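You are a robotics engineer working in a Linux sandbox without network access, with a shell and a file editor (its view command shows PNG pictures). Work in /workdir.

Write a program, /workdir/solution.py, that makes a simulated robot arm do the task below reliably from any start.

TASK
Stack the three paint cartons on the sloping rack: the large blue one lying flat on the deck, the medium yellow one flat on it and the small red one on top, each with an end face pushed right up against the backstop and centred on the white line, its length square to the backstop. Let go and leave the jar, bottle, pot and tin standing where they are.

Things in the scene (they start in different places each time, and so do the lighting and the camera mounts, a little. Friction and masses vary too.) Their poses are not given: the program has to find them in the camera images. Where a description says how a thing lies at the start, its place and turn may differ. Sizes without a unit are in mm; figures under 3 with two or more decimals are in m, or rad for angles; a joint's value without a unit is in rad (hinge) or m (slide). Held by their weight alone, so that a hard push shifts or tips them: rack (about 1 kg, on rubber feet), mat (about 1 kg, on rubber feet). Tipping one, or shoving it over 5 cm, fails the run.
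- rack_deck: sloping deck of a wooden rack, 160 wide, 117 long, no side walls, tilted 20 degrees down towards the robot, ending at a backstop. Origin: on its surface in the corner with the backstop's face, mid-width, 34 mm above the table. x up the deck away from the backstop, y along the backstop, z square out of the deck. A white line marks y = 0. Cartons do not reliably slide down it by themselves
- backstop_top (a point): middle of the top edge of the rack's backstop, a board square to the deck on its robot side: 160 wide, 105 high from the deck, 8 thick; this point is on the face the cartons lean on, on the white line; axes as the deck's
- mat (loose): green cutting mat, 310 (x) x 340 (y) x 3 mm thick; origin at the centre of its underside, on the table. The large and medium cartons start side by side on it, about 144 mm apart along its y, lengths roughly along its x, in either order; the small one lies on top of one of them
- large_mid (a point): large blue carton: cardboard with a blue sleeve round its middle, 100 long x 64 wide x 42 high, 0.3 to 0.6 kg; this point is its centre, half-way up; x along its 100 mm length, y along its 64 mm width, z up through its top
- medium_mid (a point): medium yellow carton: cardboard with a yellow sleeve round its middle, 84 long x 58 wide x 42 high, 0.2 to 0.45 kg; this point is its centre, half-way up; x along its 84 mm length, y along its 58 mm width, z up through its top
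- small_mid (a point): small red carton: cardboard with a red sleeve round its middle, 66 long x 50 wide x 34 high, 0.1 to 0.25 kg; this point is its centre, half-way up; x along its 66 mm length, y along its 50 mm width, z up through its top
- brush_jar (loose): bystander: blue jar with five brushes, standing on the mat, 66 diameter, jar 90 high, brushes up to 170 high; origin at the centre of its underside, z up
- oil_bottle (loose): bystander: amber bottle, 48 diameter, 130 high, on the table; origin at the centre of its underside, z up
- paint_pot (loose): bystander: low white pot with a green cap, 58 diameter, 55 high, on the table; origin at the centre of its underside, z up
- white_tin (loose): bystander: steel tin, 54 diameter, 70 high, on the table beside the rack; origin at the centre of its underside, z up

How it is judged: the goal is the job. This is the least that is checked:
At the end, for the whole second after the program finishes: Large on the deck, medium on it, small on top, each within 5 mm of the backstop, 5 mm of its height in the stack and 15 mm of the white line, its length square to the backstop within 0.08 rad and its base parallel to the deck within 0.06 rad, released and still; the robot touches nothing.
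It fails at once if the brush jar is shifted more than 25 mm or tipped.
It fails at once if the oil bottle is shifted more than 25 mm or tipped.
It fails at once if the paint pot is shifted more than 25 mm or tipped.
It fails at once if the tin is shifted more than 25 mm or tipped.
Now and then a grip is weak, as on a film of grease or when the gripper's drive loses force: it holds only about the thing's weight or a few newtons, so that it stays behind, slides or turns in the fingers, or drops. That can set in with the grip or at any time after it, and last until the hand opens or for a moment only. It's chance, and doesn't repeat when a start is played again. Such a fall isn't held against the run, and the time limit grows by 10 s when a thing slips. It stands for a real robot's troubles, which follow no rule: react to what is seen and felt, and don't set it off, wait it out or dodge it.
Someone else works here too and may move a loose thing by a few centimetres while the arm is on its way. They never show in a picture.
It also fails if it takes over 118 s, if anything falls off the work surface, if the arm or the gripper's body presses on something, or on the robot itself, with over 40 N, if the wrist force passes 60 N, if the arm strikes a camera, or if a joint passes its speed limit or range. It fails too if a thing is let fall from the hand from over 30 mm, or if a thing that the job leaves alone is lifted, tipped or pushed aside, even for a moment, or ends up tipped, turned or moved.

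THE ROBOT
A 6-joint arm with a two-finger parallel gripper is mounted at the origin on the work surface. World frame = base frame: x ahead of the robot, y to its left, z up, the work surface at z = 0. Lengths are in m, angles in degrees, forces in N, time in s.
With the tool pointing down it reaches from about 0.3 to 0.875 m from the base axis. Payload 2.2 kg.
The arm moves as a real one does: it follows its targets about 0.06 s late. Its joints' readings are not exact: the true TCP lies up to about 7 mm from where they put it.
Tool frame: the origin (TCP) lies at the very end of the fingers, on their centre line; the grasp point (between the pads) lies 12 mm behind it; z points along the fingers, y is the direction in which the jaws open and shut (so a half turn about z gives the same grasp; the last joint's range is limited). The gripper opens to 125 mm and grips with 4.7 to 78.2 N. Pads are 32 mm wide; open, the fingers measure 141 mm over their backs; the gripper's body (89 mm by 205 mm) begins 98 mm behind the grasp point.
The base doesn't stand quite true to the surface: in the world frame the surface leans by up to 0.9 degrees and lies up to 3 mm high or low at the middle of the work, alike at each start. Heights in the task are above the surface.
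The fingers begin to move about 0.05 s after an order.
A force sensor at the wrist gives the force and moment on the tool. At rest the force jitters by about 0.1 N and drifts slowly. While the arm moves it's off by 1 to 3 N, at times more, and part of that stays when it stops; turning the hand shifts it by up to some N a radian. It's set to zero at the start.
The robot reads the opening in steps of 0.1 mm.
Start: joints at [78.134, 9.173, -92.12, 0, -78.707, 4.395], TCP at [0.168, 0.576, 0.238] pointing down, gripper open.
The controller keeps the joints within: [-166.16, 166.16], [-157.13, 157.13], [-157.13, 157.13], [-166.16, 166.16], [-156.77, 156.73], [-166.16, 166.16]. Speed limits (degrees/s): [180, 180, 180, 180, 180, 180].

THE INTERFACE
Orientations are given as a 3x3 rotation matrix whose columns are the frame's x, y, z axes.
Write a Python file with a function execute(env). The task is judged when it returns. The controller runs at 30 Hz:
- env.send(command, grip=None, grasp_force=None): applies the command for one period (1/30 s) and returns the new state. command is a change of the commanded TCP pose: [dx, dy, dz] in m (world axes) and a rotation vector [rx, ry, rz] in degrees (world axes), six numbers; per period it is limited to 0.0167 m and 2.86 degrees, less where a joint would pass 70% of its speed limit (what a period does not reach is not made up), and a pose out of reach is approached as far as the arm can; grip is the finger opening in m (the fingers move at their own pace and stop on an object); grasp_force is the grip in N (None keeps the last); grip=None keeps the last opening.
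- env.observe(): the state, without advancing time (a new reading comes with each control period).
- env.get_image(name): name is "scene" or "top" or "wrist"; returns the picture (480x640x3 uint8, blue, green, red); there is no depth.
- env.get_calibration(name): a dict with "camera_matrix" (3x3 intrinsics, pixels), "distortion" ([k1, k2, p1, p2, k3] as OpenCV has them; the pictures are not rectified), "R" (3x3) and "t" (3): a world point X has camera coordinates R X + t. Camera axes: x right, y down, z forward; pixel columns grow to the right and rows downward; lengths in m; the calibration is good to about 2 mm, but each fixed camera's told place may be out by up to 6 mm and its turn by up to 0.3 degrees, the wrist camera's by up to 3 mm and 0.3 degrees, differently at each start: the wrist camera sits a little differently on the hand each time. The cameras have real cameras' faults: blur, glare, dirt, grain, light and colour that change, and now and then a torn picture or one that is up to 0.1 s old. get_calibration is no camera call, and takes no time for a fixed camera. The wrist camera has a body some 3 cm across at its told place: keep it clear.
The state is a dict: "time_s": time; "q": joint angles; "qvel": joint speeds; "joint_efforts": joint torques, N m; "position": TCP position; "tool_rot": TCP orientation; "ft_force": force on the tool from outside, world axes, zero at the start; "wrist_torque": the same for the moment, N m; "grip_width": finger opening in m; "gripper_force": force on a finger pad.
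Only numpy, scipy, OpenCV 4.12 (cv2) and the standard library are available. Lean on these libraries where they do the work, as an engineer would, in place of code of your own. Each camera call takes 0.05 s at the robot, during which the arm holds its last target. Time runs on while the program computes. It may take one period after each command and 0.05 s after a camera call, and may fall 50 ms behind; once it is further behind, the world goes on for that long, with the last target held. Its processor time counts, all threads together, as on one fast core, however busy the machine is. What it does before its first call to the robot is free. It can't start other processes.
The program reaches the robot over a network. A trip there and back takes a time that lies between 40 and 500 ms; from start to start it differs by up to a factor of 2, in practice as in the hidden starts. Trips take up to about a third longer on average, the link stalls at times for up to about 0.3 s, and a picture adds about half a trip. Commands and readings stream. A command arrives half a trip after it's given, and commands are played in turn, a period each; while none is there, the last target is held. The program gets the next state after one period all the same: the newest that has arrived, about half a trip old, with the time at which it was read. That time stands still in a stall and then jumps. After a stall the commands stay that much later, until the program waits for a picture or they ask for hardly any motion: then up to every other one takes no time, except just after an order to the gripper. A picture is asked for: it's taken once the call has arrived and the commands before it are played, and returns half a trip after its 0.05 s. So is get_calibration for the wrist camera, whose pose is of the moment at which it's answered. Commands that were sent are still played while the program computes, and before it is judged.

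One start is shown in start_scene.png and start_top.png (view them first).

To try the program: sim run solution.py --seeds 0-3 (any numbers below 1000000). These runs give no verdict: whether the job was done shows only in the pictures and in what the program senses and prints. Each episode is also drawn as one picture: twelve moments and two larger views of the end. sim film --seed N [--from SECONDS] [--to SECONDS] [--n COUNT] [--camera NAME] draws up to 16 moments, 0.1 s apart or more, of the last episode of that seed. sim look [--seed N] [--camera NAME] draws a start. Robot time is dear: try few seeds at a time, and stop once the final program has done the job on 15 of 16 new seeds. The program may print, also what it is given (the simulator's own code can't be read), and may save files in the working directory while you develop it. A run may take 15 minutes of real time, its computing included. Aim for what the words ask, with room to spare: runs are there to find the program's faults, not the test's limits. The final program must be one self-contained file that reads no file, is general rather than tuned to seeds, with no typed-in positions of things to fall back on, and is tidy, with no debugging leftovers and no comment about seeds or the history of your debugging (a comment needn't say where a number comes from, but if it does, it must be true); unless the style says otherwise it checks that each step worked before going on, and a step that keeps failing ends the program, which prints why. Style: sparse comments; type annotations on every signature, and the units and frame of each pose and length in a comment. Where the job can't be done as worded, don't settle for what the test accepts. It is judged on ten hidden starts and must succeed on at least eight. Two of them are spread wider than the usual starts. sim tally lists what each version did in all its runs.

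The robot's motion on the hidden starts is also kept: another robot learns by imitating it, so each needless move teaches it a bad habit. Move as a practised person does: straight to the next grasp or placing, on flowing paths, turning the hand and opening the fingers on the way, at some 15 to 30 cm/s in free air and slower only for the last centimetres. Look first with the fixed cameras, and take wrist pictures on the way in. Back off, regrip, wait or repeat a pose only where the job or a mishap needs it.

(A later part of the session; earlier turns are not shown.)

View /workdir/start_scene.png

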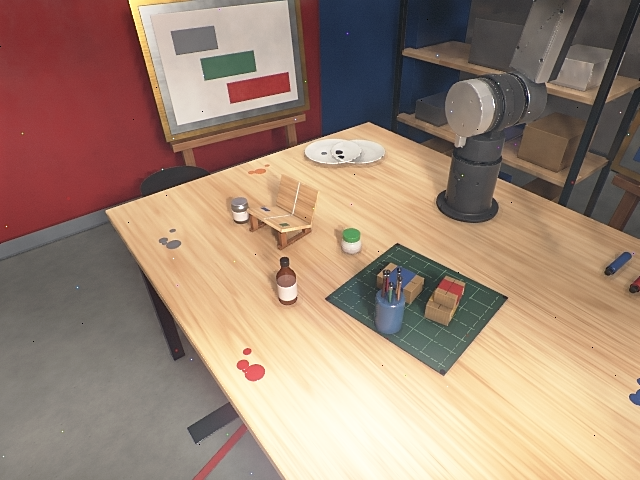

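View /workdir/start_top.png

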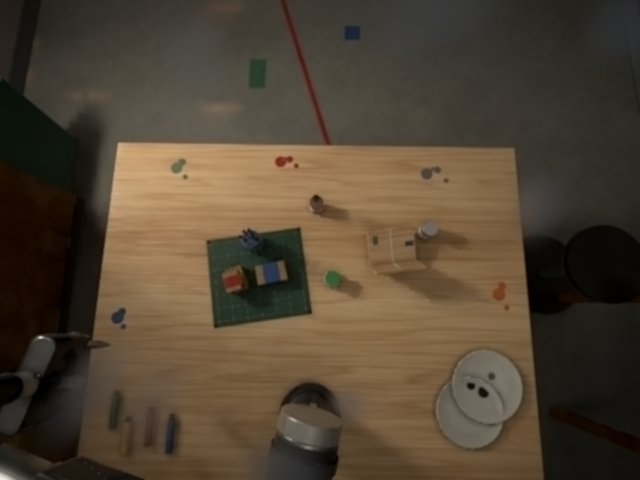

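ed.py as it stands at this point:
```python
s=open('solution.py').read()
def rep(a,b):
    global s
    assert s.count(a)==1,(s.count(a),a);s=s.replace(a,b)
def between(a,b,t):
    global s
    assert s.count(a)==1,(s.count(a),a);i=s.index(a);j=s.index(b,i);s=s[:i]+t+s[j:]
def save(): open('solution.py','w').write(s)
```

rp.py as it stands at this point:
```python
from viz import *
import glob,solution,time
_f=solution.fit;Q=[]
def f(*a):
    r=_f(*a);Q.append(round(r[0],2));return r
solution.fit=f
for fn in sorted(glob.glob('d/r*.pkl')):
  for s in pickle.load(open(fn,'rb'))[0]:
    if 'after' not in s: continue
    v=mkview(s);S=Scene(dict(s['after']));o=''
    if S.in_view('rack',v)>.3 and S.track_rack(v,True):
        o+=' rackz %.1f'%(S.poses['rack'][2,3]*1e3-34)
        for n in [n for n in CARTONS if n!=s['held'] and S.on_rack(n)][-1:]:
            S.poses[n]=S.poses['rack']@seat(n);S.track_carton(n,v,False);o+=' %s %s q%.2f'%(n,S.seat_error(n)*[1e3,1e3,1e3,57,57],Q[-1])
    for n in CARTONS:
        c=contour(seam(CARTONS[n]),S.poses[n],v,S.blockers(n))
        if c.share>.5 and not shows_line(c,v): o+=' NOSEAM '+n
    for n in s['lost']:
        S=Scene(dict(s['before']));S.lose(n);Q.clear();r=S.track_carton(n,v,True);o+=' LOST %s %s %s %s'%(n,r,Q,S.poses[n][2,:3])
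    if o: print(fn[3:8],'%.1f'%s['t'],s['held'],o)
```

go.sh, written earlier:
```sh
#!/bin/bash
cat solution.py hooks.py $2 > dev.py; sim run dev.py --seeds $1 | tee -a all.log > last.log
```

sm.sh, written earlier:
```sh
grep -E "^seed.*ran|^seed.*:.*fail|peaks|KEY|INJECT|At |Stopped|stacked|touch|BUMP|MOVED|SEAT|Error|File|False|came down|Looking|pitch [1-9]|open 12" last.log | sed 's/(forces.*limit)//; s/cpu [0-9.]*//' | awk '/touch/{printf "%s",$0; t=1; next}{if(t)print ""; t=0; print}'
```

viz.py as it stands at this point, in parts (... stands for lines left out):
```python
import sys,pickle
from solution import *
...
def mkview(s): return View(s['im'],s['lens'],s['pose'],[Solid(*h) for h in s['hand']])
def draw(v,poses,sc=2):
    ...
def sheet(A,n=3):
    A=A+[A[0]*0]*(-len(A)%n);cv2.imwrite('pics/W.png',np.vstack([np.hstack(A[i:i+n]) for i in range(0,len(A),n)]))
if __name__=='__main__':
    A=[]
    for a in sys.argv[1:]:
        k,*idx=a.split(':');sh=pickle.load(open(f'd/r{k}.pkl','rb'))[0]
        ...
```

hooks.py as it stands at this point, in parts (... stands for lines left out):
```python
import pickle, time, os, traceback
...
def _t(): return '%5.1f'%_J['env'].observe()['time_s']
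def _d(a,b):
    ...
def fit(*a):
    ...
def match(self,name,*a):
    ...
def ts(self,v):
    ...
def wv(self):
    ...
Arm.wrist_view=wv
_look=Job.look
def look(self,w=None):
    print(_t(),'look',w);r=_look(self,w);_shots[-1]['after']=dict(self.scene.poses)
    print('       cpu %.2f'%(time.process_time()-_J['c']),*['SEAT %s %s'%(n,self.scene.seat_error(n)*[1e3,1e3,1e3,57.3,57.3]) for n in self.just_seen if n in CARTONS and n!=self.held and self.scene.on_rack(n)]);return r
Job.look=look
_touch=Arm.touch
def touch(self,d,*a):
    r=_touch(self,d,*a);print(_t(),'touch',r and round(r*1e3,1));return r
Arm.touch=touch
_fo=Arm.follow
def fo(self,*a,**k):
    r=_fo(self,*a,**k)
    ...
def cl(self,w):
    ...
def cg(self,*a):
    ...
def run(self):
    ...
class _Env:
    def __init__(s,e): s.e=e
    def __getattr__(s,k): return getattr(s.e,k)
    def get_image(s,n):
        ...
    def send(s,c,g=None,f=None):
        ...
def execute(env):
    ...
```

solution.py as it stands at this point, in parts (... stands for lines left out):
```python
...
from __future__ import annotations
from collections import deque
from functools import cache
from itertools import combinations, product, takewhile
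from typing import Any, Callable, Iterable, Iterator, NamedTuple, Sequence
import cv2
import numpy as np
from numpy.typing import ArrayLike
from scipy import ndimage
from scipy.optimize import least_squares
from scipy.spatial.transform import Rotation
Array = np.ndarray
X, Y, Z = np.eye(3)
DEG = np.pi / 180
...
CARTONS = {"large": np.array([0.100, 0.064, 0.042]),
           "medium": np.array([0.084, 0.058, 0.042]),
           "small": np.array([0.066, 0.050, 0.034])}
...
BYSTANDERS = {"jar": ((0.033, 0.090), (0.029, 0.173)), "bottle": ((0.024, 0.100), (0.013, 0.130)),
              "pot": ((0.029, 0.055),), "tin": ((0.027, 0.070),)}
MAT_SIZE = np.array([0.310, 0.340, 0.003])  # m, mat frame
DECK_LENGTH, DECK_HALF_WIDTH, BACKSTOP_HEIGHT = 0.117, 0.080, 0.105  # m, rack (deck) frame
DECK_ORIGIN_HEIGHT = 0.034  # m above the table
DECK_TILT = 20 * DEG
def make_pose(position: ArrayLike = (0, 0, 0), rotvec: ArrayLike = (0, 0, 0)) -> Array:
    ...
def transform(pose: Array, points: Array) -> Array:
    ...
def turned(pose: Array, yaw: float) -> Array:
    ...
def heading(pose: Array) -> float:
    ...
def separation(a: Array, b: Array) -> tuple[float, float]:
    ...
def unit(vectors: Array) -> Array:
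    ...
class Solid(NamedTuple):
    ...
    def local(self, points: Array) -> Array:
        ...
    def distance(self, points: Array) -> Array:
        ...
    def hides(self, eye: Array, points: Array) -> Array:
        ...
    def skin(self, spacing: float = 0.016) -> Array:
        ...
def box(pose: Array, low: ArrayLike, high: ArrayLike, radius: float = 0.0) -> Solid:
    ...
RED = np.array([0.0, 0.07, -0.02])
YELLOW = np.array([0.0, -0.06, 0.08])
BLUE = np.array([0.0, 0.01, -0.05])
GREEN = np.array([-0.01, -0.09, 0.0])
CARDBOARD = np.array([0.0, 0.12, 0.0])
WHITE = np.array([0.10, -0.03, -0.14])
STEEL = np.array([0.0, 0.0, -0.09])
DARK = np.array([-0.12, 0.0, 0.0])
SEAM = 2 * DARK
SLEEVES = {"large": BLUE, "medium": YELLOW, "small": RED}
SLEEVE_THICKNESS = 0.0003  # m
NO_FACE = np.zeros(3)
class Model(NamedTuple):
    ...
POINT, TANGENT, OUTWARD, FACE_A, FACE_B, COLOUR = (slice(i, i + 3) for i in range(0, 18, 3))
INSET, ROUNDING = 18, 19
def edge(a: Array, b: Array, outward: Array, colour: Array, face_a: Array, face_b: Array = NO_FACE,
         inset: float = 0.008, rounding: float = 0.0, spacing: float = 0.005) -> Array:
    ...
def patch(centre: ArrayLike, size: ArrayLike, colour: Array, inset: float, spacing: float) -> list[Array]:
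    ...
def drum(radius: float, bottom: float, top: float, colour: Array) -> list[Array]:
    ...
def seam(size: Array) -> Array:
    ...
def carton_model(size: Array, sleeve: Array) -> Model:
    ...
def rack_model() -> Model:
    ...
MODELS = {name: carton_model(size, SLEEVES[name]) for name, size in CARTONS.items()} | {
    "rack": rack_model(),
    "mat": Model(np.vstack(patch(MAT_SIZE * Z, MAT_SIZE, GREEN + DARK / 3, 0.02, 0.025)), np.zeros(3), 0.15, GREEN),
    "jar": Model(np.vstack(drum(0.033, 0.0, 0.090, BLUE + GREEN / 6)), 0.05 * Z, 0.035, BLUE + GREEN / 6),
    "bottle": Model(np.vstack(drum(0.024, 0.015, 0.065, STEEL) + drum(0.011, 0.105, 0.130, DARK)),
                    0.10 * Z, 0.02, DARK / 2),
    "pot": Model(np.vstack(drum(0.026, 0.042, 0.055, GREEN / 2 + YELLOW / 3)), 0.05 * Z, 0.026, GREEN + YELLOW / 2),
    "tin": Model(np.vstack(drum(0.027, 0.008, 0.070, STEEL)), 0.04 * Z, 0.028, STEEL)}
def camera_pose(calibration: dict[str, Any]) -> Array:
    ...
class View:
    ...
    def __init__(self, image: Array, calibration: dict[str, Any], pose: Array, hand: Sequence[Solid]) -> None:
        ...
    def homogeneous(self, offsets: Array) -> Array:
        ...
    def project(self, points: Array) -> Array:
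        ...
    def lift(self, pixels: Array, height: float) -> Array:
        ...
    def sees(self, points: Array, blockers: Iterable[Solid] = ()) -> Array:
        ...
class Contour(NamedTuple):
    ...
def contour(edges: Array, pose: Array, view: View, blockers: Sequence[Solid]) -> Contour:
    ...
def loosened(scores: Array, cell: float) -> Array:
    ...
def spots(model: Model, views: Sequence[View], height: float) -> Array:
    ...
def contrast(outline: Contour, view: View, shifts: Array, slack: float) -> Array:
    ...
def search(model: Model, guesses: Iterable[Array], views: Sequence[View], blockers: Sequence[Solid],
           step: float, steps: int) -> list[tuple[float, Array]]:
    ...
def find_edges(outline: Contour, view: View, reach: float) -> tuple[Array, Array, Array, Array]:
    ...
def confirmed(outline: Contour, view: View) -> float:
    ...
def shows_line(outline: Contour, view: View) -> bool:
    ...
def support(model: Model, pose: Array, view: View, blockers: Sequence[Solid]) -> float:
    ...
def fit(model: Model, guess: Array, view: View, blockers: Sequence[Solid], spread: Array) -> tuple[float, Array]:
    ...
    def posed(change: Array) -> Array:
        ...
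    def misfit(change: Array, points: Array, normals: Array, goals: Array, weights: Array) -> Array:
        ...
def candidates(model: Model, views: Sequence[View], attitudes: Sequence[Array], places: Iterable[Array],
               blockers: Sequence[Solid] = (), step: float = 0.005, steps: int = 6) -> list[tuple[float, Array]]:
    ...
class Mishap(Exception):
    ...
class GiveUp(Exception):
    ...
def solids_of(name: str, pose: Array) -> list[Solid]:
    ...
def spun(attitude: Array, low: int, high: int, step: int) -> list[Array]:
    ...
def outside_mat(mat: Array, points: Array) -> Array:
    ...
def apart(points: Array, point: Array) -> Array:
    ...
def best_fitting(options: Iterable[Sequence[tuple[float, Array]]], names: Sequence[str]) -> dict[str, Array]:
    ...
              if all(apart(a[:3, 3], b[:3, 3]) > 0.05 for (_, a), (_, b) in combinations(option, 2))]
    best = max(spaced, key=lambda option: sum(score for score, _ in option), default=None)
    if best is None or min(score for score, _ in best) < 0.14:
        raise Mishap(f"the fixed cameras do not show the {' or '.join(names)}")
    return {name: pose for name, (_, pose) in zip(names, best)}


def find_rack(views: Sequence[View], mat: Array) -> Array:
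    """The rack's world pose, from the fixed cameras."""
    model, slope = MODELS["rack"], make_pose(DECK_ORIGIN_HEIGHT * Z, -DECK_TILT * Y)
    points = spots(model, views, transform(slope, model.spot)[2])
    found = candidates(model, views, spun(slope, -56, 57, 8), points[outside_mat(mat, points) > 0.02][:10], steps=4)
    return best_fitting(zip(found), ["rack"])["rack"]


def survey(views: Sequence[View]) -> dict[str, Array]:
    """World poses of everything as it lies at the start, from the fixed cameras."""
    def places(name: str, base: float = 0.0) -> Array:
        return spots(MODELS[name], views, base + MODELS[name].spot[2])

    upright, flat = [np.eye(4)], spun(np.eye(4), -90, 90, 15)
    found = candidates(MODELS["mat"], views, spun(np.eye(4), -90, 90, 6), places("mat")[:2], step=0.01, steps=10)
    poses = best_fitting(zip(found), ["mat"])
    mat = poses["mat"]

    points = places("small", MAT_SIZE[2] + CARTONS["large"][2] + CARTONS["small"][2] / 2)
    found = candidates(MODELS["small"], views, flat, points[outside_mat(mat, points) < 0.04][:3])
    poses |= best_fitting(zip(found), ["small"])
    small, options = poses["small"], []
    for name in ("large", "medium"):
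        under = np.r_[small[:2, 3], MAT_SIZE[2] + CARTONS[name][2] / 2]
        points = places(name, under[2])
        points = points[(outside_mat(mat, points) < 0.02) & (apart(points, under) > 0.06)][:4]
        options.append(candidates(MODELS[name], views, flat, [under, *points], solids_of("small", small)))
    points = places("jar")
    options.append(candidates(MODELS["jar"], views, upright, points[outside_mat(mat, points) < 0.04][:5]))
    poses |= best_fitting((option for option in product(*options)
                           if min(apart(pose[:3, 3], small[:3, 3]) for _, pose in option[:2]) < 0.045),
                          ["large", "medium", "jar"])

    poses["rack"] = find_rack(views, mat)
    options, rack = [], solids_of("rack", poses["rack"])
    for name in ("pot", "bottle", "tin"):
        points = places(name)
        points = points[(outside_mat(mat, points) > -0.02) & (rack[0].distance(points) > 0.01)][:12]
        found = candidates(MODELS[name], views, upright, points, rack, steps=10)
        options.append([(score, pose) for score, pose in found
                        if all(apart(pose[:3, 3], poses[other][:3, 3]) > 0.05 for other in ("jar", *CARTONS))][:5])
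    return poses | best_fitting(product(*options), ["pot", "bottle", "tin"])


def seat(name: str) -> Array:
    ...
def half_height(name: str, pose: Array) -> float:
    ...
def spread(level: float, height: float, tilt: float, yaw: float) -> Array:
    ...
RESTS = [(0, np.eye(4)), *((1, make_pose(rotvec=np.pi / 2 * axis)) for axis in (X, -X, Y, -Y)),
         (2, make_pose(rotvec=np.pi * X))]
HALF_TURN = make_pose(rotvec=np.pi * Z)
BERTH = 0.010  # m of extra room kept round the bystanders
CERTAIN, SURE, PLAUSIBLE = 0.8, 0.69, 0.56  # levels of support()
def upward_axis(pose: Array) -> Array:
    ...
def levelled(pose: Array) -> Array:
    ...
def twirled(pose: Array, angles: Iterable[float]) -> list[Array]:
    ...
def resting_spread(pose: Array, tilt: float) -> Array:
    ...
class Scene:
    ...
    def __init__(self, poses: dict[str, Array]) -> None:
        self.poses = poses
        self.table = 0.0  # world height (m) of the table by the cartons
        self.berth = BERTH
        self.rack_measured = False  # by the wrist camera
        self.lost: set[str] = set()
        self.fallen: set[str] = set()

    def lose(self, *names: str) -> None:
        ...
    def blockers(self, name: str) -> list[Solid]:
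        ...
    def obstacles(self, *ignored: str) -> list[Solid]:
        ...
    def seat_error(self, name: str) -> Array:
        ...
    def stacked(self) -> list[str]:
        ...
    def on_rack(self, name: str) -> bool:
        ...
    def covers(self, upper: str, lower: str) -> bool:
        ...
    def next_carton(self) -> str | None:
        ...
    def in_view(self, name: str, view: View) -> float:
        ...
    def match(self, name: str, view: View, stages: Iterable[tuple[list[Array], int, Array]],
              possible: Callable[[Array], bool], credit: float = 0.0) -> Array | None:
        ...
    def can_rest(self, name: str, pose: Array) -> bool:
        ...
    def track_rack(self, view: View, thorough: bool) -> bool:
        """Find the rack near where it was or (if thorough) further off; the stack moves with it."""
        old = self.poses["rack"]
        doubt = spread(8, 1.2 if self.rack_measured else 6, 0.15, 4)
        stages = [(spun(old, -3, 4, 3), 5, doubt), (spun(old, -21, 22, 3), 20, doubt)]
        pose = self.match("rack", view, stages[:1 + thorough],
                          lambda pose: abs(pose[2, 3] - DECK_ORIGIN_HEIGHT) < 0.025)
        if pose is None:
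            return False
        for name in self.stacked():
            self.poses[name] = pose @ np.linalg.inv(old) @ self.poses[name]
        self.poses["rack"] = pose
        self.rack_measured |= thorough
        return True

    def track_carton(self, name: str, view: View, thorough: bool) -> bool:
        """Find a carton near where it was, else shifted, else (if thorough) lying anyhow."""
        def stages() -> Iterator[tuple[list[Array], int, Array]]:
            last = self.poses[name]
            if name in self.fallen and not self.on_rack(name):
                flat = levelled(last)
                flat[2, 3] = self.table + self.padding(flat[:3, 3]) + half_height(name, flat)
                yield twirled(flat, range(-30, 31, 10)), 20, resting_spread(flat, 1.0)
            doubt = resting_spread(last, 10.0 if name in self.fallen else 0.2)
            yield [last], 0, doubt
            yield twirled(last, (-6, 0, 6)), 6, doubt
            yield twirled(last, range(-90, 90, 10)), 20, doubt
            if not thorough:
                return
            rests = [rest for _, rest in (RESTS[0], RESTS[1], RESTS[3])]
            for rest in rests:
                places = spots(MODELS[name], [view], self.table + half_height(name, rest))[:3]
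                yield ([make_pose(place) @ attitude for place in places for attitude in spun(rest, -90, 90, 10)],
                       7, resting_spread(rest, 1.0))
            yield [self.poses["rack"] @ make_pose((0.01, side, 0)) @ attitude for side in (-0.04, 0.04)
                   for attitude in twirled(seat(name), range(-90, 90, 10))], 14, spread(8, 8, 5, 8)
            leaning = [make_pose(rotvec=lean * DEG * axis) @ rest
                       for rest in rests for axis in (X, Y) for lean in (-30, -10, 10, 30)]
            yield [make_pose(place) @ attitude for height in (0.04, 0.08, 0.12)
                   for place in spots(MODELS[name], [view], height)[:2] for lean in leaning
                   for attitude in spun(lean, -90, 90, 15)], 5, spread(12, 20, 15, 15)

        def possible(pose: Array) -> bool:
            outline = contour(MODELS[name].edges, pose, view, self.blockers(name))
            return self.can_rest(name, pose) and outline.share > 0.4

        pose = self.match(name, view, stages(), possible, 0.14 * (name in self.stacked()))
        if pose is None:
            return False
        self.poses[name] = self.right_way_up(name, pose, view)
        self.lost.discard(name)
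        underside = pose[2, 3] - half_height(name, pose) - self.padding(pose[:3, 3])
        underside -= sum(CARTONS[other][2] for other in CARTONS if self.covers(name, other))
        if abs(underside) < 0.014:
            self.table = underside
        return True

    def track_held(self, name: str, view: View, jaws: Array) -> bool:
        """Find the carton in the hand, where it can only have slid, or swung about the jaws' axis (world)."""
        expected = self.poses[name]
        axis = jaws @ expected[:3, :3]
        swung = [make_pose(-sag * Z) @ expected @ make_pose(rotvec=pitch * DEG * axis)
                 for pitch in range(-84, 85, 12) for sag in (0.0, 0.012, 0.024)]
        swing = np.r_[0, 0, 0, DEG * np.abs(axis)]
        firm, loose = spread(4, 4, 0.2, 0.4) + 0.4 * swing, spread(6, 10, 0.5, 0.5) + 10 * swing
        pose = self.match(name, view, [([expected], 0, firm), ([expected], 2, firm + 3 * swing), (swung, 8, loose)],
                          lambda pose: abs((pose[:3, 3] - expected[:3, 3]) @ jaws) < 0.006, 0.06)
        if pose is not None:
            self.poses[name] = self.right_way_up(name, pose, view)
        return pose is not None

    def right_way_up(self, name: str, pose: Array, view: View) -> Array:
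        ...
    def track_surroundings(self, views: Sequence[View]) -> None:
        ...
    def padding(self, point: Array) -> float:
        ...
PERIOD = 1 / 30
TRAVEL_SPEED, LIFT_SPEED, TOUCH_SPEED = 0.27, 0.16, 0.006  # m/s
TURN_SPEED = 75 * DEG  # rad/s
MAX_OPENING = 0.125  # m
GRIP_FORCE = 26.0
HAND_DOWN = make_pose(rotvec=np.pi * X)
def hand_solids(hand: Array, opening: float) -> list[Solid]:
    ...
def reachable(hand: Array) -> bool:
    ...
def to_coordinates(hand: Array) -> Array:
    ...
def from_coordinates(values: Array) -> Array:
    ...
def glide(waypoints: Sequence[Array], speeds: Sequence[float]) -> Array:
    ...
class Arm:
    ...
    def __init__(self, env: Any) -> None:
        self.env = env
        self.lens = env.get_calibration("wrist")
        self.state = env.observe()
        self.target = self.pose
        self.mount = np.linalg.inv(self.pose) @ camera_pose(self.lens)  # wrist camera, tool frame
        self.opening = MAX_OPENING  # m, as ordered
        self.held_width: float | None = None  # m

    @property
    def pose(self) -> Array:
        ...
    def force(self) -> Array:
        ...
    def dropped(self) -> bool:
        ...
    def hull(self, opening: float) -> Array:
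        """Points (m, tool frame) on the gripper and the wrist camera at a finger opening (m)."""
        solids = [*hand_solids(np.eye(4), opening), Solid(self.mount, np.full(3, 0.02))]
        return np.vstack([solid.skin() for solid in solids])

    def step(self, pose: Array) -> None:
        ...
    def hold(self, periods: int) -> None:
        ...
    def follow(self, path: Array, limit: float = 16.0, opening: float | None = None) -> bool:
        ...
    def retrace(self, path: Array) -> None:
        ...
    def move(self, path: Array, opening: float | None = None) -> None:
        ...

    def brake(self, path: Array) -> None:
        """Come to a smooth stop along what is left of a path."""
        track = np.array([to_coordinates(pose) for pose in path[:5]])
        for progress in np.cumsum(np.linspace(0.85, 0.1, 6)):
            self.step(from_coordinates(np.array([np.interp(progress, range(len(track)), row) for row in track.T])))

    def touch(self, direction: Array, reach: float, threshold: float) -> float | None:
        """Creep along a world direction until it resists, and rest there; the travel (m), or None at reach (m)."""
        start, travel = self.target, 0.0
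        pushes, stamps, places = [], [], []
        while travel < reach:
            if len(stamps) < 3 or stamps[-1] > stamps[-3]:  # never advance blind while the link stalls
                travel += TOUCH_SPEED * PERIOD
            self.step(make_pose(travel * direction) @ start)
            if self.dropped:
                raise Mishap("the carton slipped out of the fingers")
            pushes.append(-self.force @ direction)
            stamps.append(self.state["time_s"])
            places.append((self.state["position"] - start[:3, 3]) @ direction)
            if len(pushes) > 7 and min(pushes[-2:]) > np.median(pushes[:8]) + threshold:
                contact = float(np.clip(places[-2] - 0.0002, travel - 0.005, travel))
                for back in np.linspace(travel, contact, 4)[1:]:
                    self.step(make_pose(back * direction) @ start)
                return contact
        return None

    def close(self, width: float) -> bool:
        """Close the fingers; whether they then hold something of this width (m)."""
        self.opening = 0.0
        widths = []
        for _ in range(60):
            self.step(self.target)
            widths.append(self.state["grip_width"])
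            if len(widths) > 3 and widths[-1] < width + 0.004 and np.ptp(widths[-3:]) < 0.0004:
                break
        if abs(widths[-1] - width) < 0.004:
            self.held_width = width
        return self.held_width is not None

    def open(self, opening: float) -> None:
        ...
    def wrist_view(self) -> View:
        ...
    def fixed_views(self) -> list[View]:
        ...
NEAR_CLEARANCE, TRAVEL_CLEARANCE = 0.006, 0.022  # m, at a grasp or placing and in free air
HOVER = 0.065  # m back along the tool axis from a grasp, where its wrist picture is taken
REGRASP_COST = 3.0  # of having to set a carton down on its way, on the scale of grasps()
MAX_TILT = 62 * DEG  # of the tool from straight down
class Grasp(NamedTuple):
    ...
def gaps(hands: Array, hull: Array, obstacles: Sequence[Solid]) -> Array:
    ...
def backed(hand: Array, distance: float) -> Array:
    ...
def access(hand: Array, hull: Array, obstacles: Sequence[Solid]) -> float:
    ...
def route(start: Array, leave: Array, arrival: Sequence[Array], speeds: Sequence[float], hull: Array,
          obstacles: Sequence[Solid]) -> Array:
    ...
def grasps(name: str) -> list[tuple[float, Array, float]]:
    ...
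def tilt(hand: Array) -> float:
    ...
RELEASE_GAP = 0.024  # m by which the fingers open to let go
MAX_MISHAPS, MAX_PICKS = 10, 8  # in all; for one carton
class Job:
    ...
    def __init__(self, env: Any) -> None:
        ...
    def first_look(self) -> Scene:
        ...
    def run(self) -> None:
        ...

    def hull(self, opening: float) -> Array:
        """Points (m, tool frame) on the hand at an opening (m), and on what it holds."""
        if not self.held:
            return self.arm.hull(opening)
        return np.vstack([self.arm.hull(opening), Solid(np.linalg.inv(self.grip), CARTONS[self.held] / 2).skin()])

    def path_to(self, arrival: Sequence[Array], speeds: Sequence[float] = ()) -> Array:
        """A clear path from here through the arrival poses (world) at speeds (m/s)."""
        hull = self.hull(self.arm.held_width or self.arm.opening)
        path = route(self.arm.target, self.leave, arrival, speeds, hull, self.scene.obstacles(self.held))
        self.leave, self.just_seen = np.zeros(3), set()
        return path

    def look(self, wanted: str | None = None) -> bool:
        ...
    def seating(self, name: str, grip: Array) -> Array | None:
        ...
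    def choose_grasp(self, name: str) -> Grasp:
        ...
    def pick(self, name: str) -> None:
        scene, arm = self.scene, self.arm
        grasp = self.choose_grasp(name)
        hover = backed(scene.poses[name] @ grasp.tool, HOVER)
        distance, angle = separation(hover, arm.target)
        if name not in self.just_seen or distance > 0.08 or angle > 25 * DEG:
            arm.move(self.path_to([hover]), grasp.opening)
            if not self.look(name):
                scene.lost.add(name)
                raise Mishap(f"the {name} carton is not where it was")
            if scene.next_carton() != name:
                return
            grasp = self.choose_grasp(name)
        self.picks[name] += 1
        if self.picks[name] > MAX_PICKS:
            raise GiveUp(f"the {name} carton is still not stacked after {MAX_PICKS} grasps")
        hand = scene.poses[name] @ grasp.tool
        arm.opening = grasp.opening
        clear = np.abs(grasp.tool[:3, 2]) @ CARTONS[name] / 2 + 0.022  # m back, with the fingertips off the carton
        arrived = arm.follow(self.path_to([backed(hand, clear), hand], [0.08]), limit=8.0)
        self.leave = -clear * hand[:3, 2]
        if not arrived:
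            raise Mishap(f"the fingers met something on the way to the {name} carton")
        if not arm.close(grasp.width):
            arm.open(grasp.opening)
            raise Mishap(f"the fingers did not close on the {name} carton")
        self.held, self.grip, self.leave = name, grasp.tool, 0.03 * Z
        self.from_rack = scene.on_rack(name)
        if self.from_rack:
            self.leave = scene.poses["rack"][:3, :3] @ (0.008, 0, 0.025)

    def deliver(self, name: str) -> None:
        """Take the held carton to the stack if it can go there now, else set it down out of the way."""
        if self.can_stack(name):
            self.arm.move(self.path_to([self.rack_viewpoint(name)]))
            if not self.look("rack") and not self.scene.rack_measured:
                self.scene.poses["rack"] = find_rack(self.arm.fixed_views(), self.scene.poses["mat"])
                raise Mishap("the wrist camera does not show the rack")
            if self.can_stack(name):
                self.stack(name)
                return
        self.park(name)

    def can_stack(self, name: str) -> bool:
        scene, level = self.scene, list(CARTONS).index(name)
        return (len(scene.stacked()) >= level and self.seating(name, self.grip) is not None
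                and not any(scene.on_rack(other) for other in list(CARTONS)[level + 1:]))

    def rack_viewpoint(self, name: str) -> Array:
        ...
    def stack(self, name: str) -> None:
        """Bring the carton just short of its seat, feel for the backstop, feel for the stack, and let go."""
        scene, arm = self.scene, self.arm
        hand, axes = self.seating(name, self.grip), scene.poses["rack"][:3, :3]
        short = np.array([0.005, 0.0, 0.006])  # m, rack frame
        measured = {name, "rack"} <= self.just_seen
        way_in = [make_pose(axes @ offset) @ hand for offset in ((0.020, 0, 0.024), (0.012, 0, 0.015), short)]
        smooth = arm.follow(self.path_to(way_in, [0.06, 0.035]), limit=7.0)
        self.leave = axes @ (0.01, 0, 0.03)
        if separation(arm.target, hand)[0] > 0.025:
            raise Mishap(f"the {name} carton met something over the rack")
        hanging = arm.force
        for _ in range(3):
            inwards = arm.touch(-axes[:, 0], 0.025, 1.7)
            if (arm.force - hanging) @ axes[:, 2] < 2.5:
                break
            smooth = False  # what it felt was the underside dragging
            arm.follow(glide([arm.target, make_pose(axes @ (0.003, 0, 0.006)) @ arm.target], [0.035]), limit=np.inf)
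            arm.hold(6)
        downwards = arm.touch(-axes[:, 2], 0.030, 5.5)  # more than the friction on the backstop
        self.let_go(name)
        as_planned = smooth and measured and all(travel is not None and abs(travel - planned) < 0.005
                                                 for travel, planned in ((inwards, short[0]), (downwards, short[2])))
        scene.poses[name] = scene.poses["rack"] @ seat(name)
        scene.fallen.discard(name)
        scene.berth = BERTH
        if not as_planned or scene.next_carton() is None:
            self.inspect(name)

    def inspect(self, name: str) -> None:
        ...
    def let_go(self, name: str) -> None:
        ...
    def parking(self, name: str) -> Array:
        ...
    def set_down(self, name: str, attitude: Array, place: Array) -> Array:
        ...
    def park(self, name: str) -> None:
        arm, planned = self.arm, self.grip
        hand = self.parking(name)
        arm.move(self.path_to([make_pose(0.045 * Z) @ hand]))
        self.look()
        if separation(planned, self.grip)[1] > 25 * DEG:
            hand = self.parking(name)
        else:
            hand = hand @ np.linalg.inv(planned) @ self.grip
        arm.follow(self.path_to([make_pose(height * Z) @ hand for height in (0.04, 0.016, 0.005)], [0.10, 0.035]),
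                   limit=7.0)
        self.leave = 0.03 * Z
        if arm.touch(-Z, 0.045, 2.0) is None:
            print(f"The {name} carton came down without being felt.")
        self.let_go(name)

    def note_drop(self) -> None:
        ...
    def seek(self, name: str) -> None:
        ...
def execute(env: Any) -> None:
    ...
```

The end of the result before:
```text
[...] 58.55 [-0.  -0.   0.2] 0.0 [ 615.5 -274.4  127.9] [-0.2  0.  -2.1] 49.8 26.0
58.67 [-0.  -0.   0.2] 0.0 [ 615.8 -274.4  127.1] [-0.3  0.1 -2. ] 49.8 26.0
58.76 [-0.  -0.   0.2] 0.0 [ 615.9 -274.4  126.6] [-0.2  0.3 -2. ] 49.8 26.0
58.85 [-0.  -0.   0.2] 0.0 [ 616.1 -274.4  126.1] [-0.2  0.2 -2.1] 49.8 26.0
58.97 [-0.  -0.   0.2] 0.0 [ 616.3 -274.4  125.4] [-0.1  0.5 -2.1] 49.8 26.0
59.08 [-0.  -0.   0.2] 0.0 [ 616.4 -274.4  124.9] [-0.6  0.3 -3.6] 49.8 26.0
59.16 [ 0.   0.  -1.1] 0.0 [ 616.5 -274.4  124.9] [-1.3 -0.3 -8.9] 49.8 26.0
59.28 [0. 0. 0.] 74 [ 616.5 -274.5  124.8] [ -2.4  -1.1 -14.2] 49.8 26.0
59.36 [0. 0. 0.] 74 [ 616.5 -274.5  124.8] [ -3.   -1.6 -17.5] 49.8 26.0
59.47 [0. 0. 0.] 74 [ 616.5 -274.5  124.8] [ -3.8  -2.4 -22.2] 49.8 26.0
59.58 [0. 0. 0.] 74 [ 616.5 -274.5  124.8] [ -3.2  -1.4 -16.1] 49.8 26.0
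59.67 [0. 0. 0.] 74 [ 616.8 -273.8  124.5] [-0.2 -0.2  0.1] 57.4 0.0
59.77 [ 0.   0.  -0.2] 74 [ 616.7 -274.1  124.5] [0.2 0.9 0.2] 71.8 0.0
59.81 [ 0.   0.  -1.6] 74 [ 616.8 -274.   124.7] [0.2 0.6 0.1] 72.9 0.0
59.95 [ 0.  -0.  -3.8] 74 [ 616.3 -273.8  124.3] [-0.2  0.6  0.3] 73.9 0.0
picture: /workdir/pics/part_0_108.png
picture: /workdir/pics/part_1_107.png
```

```bash
cd /workdir; python3 - <<'E'
from ed import *
between("    def touch(","    def close(",'''    def touch(self, direction: Array, reach: float, threshold: float, wall: Array | None = None) -> float | None:
        """Creep along a world direction until it resists, and rest there; the travel (m), or None at reach (m).

        wall is the direction (world) of the touch before, if that surface is to be followed.
        """
        start, travel = self.target, 0.0
        forces, stamps, pushes = [], [], []
        while travel < reach:
            forces.append(self.force)
            stamps.append(self.state["time_s"])
            if wall is None:
                self.free_force = np.median(forces[:8], axis=0)
            resistance = self.free_force - self.force
            leaning = 0.0 if wall is None else max(resistance @ wall, 0.0)
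            pushes.append(resistance @ direction - leaning)  # less the friction on the wall
            if len(pushes) > 7 and min(pushes[-2:]) > threshold:
                contact = float(np.clip((self.state["position"] - start[:3, 3]) @ direction, travel - 0.005, travel))
                for back in np.linspace(travel, contact - 0.0002, 4)[1:]:
                    self.step(make_pose(back * direction) @ start)
                return contact
            if len(stamps) < 3 or stamps[-1] > stamps[-3]:  # never advance blind while the link stalls
                travel += TOUCH_SPEED * PERIOD
                if wall is not None and leaning < 0.6 and travel < 0.012:
                    start = make_pose(0.5 * TOUCH_SPEED * PERIOD * wall) @ start
            self.step(make_pose(travel * direction) @ start)
            if self.dropped:
                raise Mishap("the carton slipped out of the fingers")
        return None

''')
rep("        self.held_width: float | None = None  # m\n","        self.held_width: float | None = None  # m\n        self.free_force = np.zeros(3)  # N, world axes: the reading just before a touch\n")
rep("arm.touch(-axes[:, 2], 0.030, 5.5)  # more than the friction on the backstop","arm.touch(-axes[:, 2], 0.030, 2.0, wall=-axes[:, 0])")
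rep("arm.touch(-axes[:, 0], 0.025, 1.7)","arm.touch(-axes[:, 0], 0.014 if measured else 0.025, 1.5)")
rep("np.array([0.005, 0.0, 0.006])","np.array([0.005, 0.0, 0.0065])")
rep("(0.04, 0.016, 0.005)], [0.10, 0.035])","(0.024, 0.015, 0.006)], [0.06, 0.035])")
rep("make_pose(0.045 * Z) @ hand","make_pose(0.03 * Z) @ hand")
save()
E
cat > pl.py <<'E'
import sys,pickle,numpy as np,cv2
A=[]
for k in sys.argv[1:]:
    log=pickle.load(open(f'd/r{k}.pkl','rb'))[1];T,i=np.unique([l[2]['time_s'] for l in log],return_index=True)
    P=np.array([log[j][2]['position'] for j in i]);H=np.array([log[j][2]['gripper_force']>2 for j in i]);im=np.full((620,1700,3),255,np.uint8)
    V=np.linalg.norm(np.diff(P,axis=0),axis=1)/np.diff(T)
    for j in range(len(V)-1):
        c=(0,0,220) if H[j] else (200,80,0)
        for f in (lambda j:(T[j]*30,200-V[j]*500),lambda j:(560-P[j,1]*1300,600-P[j,2]*1300),lambda j:(1400-P[j,1]*700,800-P[j,0]*700)):
            cv2.line(im,tuple(map(int,f(j))),tuple(map(int,f(j+1))),c,1,cv2.LINE_AA)
    for v in(0,.15,.3): cv2.line(im,(0,int(200-v*500)),(1700,int(200-v*500)),(190,190,190))
    A.append(im)
cv2.imwrite('pics/P.png',np.vstack(A))
E
python3 pl.py 58952 27917 13645
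```

View /workdir/pics/P.png

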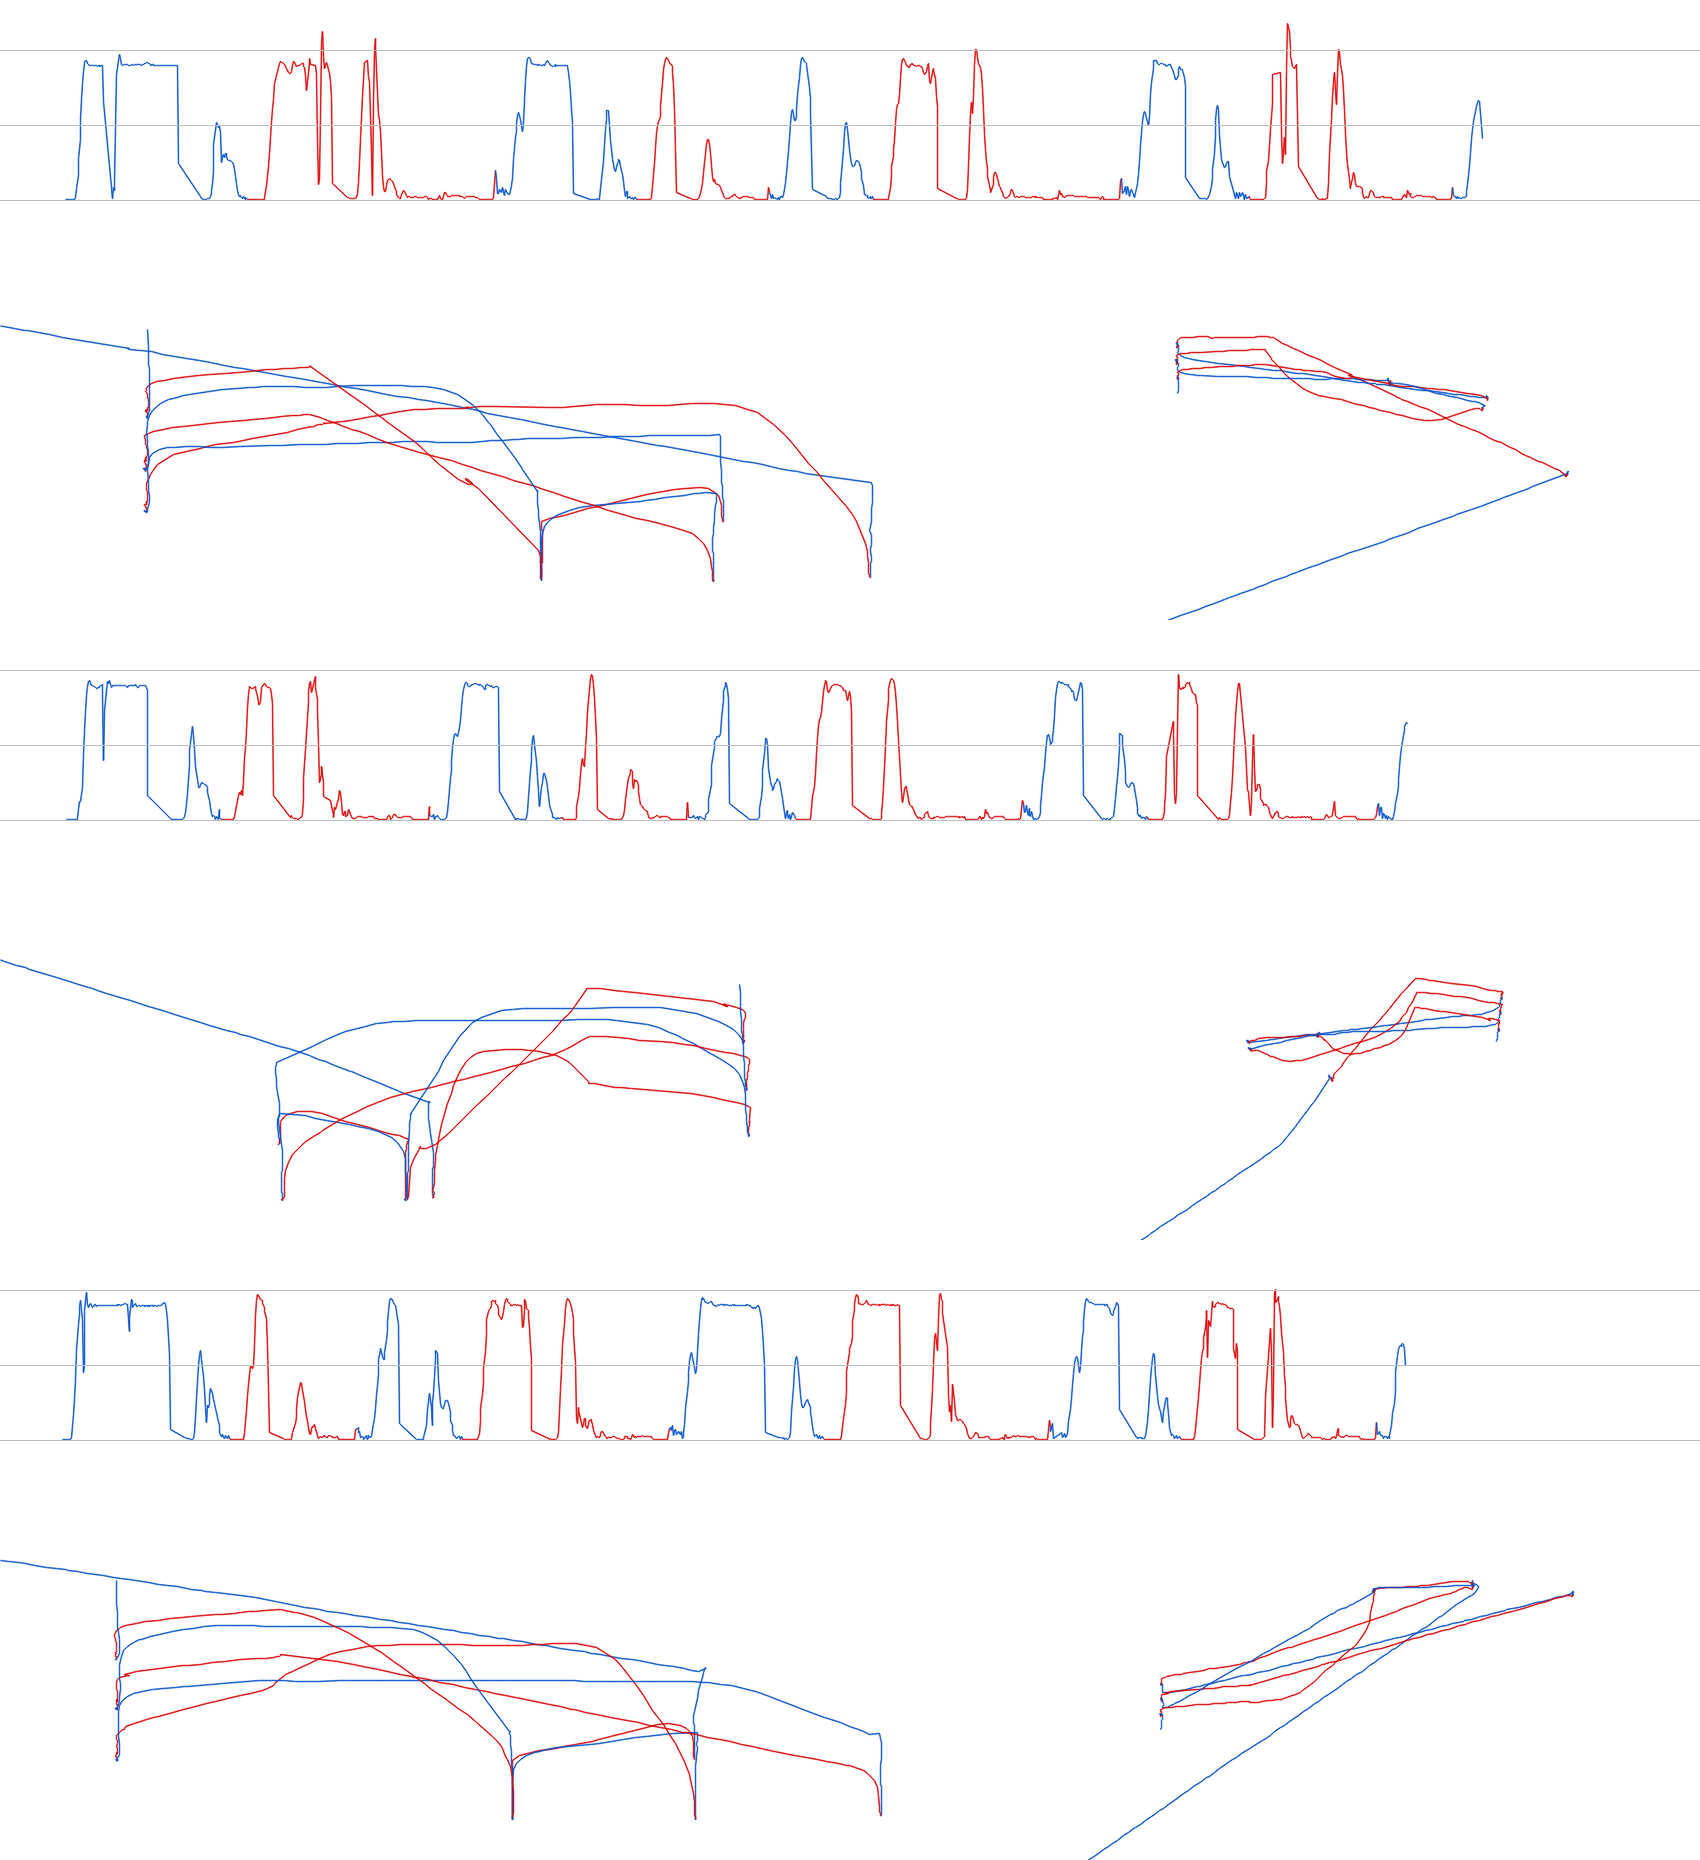

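```bash
cd /workdir; python3 - <<'E'
from ed import *
rep("""        return np.vstack([solid.skin() for solid in solids])
""","""        wrist = box(np.eye(4), (-0.045, -0.05, -0.44), (0.045, 0.05, -0.17))
        return np.vstack([*(solid.skin() for solid in solids), wrist.skin(0.035)])
""")
rep("on the gripper and the wrist camera at","on the gripper, the camera and the wrist at")
rep("""                travel += TOUCH_SPEED * PERIOD
""","""                ahead = travel - max(reported, 0.0)
                travel += TOUCH_SPEED * PERIOD * (1.0 if ahead < 0.0032 else 0.4)
""")
rep("""            if len(pushes) > 7 and""","""            reported = (self.state["position"] - start[:3, 3]) @ direction
            if len(pushes) > 7 and""")
rep("""np.clip((self.state["position"] - start[:3, 3]) @ direction, travel""","np.clip(reported, travel")
between("    def path_to(","        path = route(",'''    def path_to(self, arrival: Sequence[Array], speeds: Sequence[float] = (), opening: float | None = None) -> Array:
        """A clear path from here through the arrival poses (world) at speeds (m/s), also for a new opening (m)."""
        hull = self.hull(self.arm.held_width or self.arm.opening)
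        if opening:
            hull = np.vstack([hull, *(finger.skin() for finger in hand_solids(np.eye(4), opening)[:2])])
''')
rep("self.path_to([hover]), grasp.opening","self.path_to([hover], opening=grasp.opening), grasp.opening")
rep("        self.lost: set[str] = set()\n        self.fallen: set[str] = set()\n","        self.lost: set[str] = set()\n        self.fallen: set[str] = set()  # these may not be the right way up\n        self.last_upright = {name: poses[name] for name in CARTONS}\n")
rep("""        self.poses[name] = self.right_way_up(name, pose, view)
        self.lost.discard(name)
""","""        if name in self.lost and separation(pose, self.last_upright[name])[0] < 0.025 and pose[2, 2] > 0.99:
            self.fallen.discard(name)  # it only stayed behind
        if name not in self.fallen:
            self.last_upright[name] = pose
        self.poses[name] = self.right_way_up(name, pose, view)
        self.lost.discard(name)
""")
between("""            if not self.look("rack") and""","            if self.can_stack(name):\n                self.stack",'''            if not self.look("rack"):
                rack = find_rack(self.arm.fixed_views(), self.scene.poses["mat"])
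                if rack is not None and 0.02 < separation(rack, self.scene.poses["rack"])[0] < 0.15:
                    self.scene.move_rack(rack)
                    self.scene.rack_measured = False
                    raise Mishap("the rack is not where it was")
''')
between("""        for name in self.stacked():
            self.poses[name] = pose @""","    def track_carton",'''        self.move_rack(pose)
        self.rack_measured |= thorough
        return True

    def move_rack(self, pose: Array) -> None:
        """Give the rack a new world pose; the stack goes with it."""
        for name in self.stacked():
            self.poses[name] = pose @ np.linalg.inv(self.poses["rack"]) @ self.poses[name]
        self.poses["rack"] = pose

''')
rep("further off; the stack moves with it.","further off.")
between("def find_rack","    model, slope",'''def rack_candidates(views: Sequence[View], mat: Array) -> list[tuple[float, Array]]:
    """Scores and world poses that the fixed cameras offer for the rack, best first."""
''')
between("    found = candidates(model, views, spun(slope","\n\ndef survey","""    return candidates(model, views, spun(slope, -56, 57, 8), points[outside_mat(mat, points) > 0.02][:10], steps=4)
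""")
rep("""    poses["rack"] = find_rack(views, mat)
""","""    poses |= best_fitting(zip(rack_candidates(views, mat)), ["rack"])
""")
between("""                rack = find_rack(""","            if self.can_stack(name):\n                self.stack","""                self.recheck_rack()
""")
rep("    def can_stack(",'''    def recheck_rack(self) -> None:
        """The wrist camera missed the rack: have the fixed cameras say whether it is somewhere else."""
        scene = self.scene
        for score, pose in rack_candidates(self.arm.fixed_views(), scene.poses["mat"])[:1]:
            distance = separation(pose, scene.poses["rack"])[0]
            if distance > 0.02 and score > (0.2 if distance < 0.1 else 0.33):
                scene.move_rack(pose)
                scene.rack_measured = False
                raise Mishap("the rack is not where it was")

    def can_stack(''')
between("        short = np.array([0.005","        smooth = arm","""        measured = {name, "rack"} <= self.just_seen
        offsets = np.array([(0.020, 0, 0.024), (0.012, 0, 0.015), (0.005, 0, 0.0065)])  # m, rack frame
        if not measured:
            offsets += (0.008, 0, 0.006)
        short, way_in = offsets[-1], [make_pose(axes @ offset) @ hand for offset in offsets]
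""")
rep("separation(arm.target, hand)[0] > 0.025","separation(arm.target, way_in[-1])[0] > 0.017")
rep("0.014 if measured else 0.025","0.014 if measured else 0.028")
rep("""        scene.poses[name] = scene.poses["rack"] @ seat(name)
""","""        if inwards is not None and not scene.rack_measured:
            scene.move_rack(make_pose((short[0] - inwards) * axes[:, 0]) @ scene.poses["rack"])
        scene.poses[name] = scene.poses["rack"] @ seat(name)
""")
save()
E
python3 rp.py | grep -E "NOSEAM|Error" | cut -c1-20,60-140 | grep -v -E "^(74554|48504|13855)"; ./go.sh 112-119; sh sm.sh
```

```text
27917 5.5 None  NOSE
42520 6.2 None  NOSE
42520 37.2 medium  r.1] q0.89 NOSEAM small
48923 5.3 None  NOSE
56760 36.8 medium  r.1] q0.81 NOSEAM large
62875 28.3 medium  r.1] q0.75 NOSEAM large
74237 4.5 None  NOSE
74237 7.7 small  NOS
74237 34.0 None  NOS
74237 37.5 medium  r.1] q0.71 NOSEAM large
74237 45.7 None  NOS
seed 112: ran (27.86 s, 1.88 s of it while the program computed)
  peaks : {'wrist_N': 12.24, 'joint_speed': 0.5}
    KEY 28042
     10.5 touch 4.1
    At 15.5 s the carton slipped out of the fingers.
           MOVED jar [-8. 12.  0.][0. 0. 0.]
     26.3 touch 7.3
      File "/workdir/dev.py", line 1478, in execute
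      File "/workdir/dev.py", line 1408, in execute
      File "/workdir/dev.py", line 1463, in run
      File "/workdir/dev.py", line 1105, in run
      File "/workdir/dev.py", line 1241, in deliver
      File "/workdir/dev.py", line 1293, in stack
        downwards = arm.touch(-axes[:, 2], 0.030, 2.0, wall=-axes[:, 0])    TypeError: touch() got an unexpected keyword argument 'wall'
seed 113: ran (15.02 s, 1.32 s of it while the program computed)
  peaks : {'wrist_N': 9.95, 'joint_speed': 0.23}
    KEY 01555
     13.4 touch 6.8
      File "/workdir/dev.py", line 1478, in execute
      File "/workdir/dev.py", line 1408, in execute
      File "/workdir/dev.py", line 1463, in run
      File "/workdir/dev.py", line 1105, in run
      File "/workdir/dev.py", line 1241, in deliver
      File "/workdir/dev.py", line 1293, in stack
        downwards = arm.touch(-axes[:, 2], 0.030, 2.0, wall=-axes[:, 0])    TypeError: touch() got an unexpected keyword argument 'wall'
seed 114: ran (17.1 s, 1.57 s of it while the program computed)
  peaks : {'wrist_N': 8.19, 'joint_speed': 0.26}
    KEY 59339
      8.9 close True [-9.9 -0.  -7.7] pitch 15 open 104 [-34.5  33.6 -85.5  15.2 -67.4  60.9]
     15.5 touch 5.2
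      File "/workdir/dev.py", line 1478, in execute
      File "/workdir/dev.py", line 1408, in execute
      File "/workdir/dev.py", line 1463, in run
      File "/workdir/dev.py", line 1105, in run
      File "/workdir/dev.py", line 1241, in deliver
      File "/workdir/dev.py", line 1293, in stack
        downwards = arm.touch(-axes[:, 2], 0.030, 2.0, wall=-axes[:, 0])    TypeError: touch() got an unexpected keyword argument 'wall'
seed 115: ran (22.54 s, 1.5 s of it while the program computed)
  peaks : {'wrist_N': 19.75, 'joint_speed': 0.57}
    KEY 44440
     11.8 touch 5.4     20.9 touch 2.4
      File "/workdir/dev.py", line 1478, in execute
      File "/workdir/dev.py", line 1408, in execute
      File "/workdir/dev.py", line 1463, in run
      File "/workdir/dev.py", line 1105, in run
      File "/workdir/dev.py", line 1241, in deliver
      File "/workdir/dev.py", line 1293, in stack
        downwards = arm.touch(-axes[:, 2], 0.030, 2.0, wall=-axes[:, 0])    TypeError: touch() got an unexpected keyword argument 'wall'
seed 116: ran (15.62 s, 1.64 s of it while the program computed)
  peaks : {'wrist_N': 9.16, 'joint_speed': 0.3}
    KEY 71534
      7.2 close True [-9.9 -0.  -7.7] pitch 15 open 104 [  29.    27.8  -97.7  -18.   -49.4 -103.8]
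     14.1 touch 7.4
      File "/workdir/dev.py", line 1478, in execute
      File "/workdir/dev.py", line 1408, in execute
      File "/workdir/dev.py", line 1463, in run
      File "/workdir/dev.py", line 1105, in run
      File "/workdir/dev.py", line 1241, in deliver
      File "/workdir/dev.py", line 1293, in stack
        downwards = arm.touch(-axes[:, 2], 0.030, 2.0, wall=-axes[:, 0])    TypeError: touch() got an unexpected keyword argument 'wall'
seed 117: ran (27.52 s, 1.61 s of it while the program computed)
  peaks : {'wrist_N': 14.22, 'joint_speed': 0.39}
    KEY 81726
     10.3 touch 4.9
    At 15.2 s the carton slipped out of the fingers.
     25.9 touch 6.2
      File "/workdir/dev.py", line 1478, in execute
      File "/workdir/dev.py", line 1408, in execute
      File "/workdir/dev.py", line 1463, in run
      File "/workdir/dev.py", line 1105, in run
      File "/workdir/dev.py", line 1241, in deliver
      File "/workdir/dev.py", line 1293, in stack
        downwards = arm.touch(-axes[:, 2], 0.030, 2.0, wall=-axes[:, 0])    TypeError: touch() got an unexpected keyword argument 'wall'
seed 118: ran (24.29 s, 1.88 s of it while the program computed)
  peaks : {'wrist_N': 21.67, 'joint_speed': 0.5}
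    KEY 81675
     12.9 touch 6.3     22.6 touch 3.6
      File "/workdir/dev.py", line 1478, in execute
      File "/workdir/dev.py", line 1408, in execute
      File "/workdir/dev.py", line 1463, in run
      File "/workdir/dev.py", line 1105, in run
      File "/workdir/dev.py", line 1241, in deliver
      File "/workdir/dev.py", line 1293, in stack
        downwards = arm.touch(-axes[:, 2], 0.030, 2.0, wall=-axes[:, 0])    TypeError: touch() got an unexpected keyword argument 'wall'
seed 119: ran (14.74 s, 1.38 s of it while the program computed)
  peaks : {'wrist_N': 7.42, 'joint_speed': 0.2}
    KEY 52562
     13.2 touch 6.2
      File "/workdir/dev.py", line 1478, in execute
      File "/workdir/dev.py", line 1408, in execute
      File "/workdir/dev.py", line 1463, in run
      File "/workdir/dev.py", line 1105, in run
      File "/workdir/dev.py", line 1241, in deliver
      File "/workdir/dev.py", line 1293, in stack
        downwards = arm.touch(-axes[:, 2], 0.030, 2.0, wall=-axes[:, 0])    TypeError: touch() got an unexpected keyword argument 'wall'
```

```bash
cd /workdir; sed -i 's/def touch(self,d,\*a):/def touch(self,d,*a,**k):/; s/r=_touch(self,d,\*a)/r=_touch(self,d,*a,**k)/' hooks.py; cat > se.py <<'E'
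from viz import *
import glob
def val(outline,view):
    pixels = view.project(outline.points)
    normal = unit(view.project(outline.points[0] + 1e-4 * outline.across[0]) - pixels[0])
    grid = (pixels[:, None] + np.arange(-6, 7)[:, None] * normal).astype(np.float32)
    light = np.log(cv2.remap(view.linear, grid, None, cv2.INTER_LINEAR) + 0.003)
    dips = np.minimum(light[:, :-6], light[:, 6:]) - light[:, 3:-3]
    return [np.median(dips.mean(2),axis=0).max(),np.percentile(dips.mean(2),75,axis=0).max(),dips.clip(-.03,.3).mean(0).max()]
A=[];B=[]
for fn in sorted(glob.glob('d/r*.pkl')):
  for s in pickle.load(open(fn,'rb'))[0]:
    if 'after' not in s: continue
    v=mkview(s);S=Scene(dict(s['after']))
    for n in CARTONS:
        p=S.poses[n]
        if p[2,2]>.9 and support(MODELS[n],p,v,S.blockers(n))>.66:
            for L,q in((A,p),(B,p@make_pose(.012*Y))):
                c=contour(seam(CARTONS[n]),q,v,S.blockers(n))
                if c.share>.5: L.append(val(c,v))
np.set_printoptions(precision=3);print(len(A));print(np.percentile(A,[0,1,3,10,50],axis=0).T);print(np.percentile(B,[50,90,97,99,100],axis=0).T)
E
python3 se.py; ./go.sh 114; sh sm.sh
```

```text
329
[[-0.079 -0.042 -0.02   0.016  0.129]
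 [ 0.041  0.052  0.077  0.12   0.262]
 [ 0.034  0.057  0.075  0.108  0.184]]
[[-0.007  0.002  0.01   0.016  0.031]
 [ 0.008  0.032  0.047  0.053  0.072]
 [ 0.001  0.015  0.024  0.034  0.044]]
seed 114: ran (60.03 s, 2.97 s of it while the program computed)
  peaks : {'wrist_N': 23.12, 'joint_speed': 0.28}
    KEY 59339
      9.2 close True [-9.9 -0.  -7.7] pitch 15 open 104 [-34.5  33.7 -85.6  15.2 -67.4  60.8]
    At 10.4 s the carton slipped out of the fingers.
     15.2 close True [-9.9 -0.  -7.7] pitch 15 open 104 [-35.   34.1 -85.4  16.2 -67.7  59.5]
     21.4 touch 4.8     23.3 touch 8.4     32.8 touch 7.4
            SEAT large [0.  0.6 0.2 0.5 0. ]
     42.7 touch 5.0     45.1 touch 11.1
            SEAT medium [-0.4 -0.4 -0.4  0.1  0.1]
     55.0 touch 4.5     56.6 touch 6.5
            SEAT small [-0.   0.2  1.1  0.4  0. ]
    The three cartons are stacked.
```

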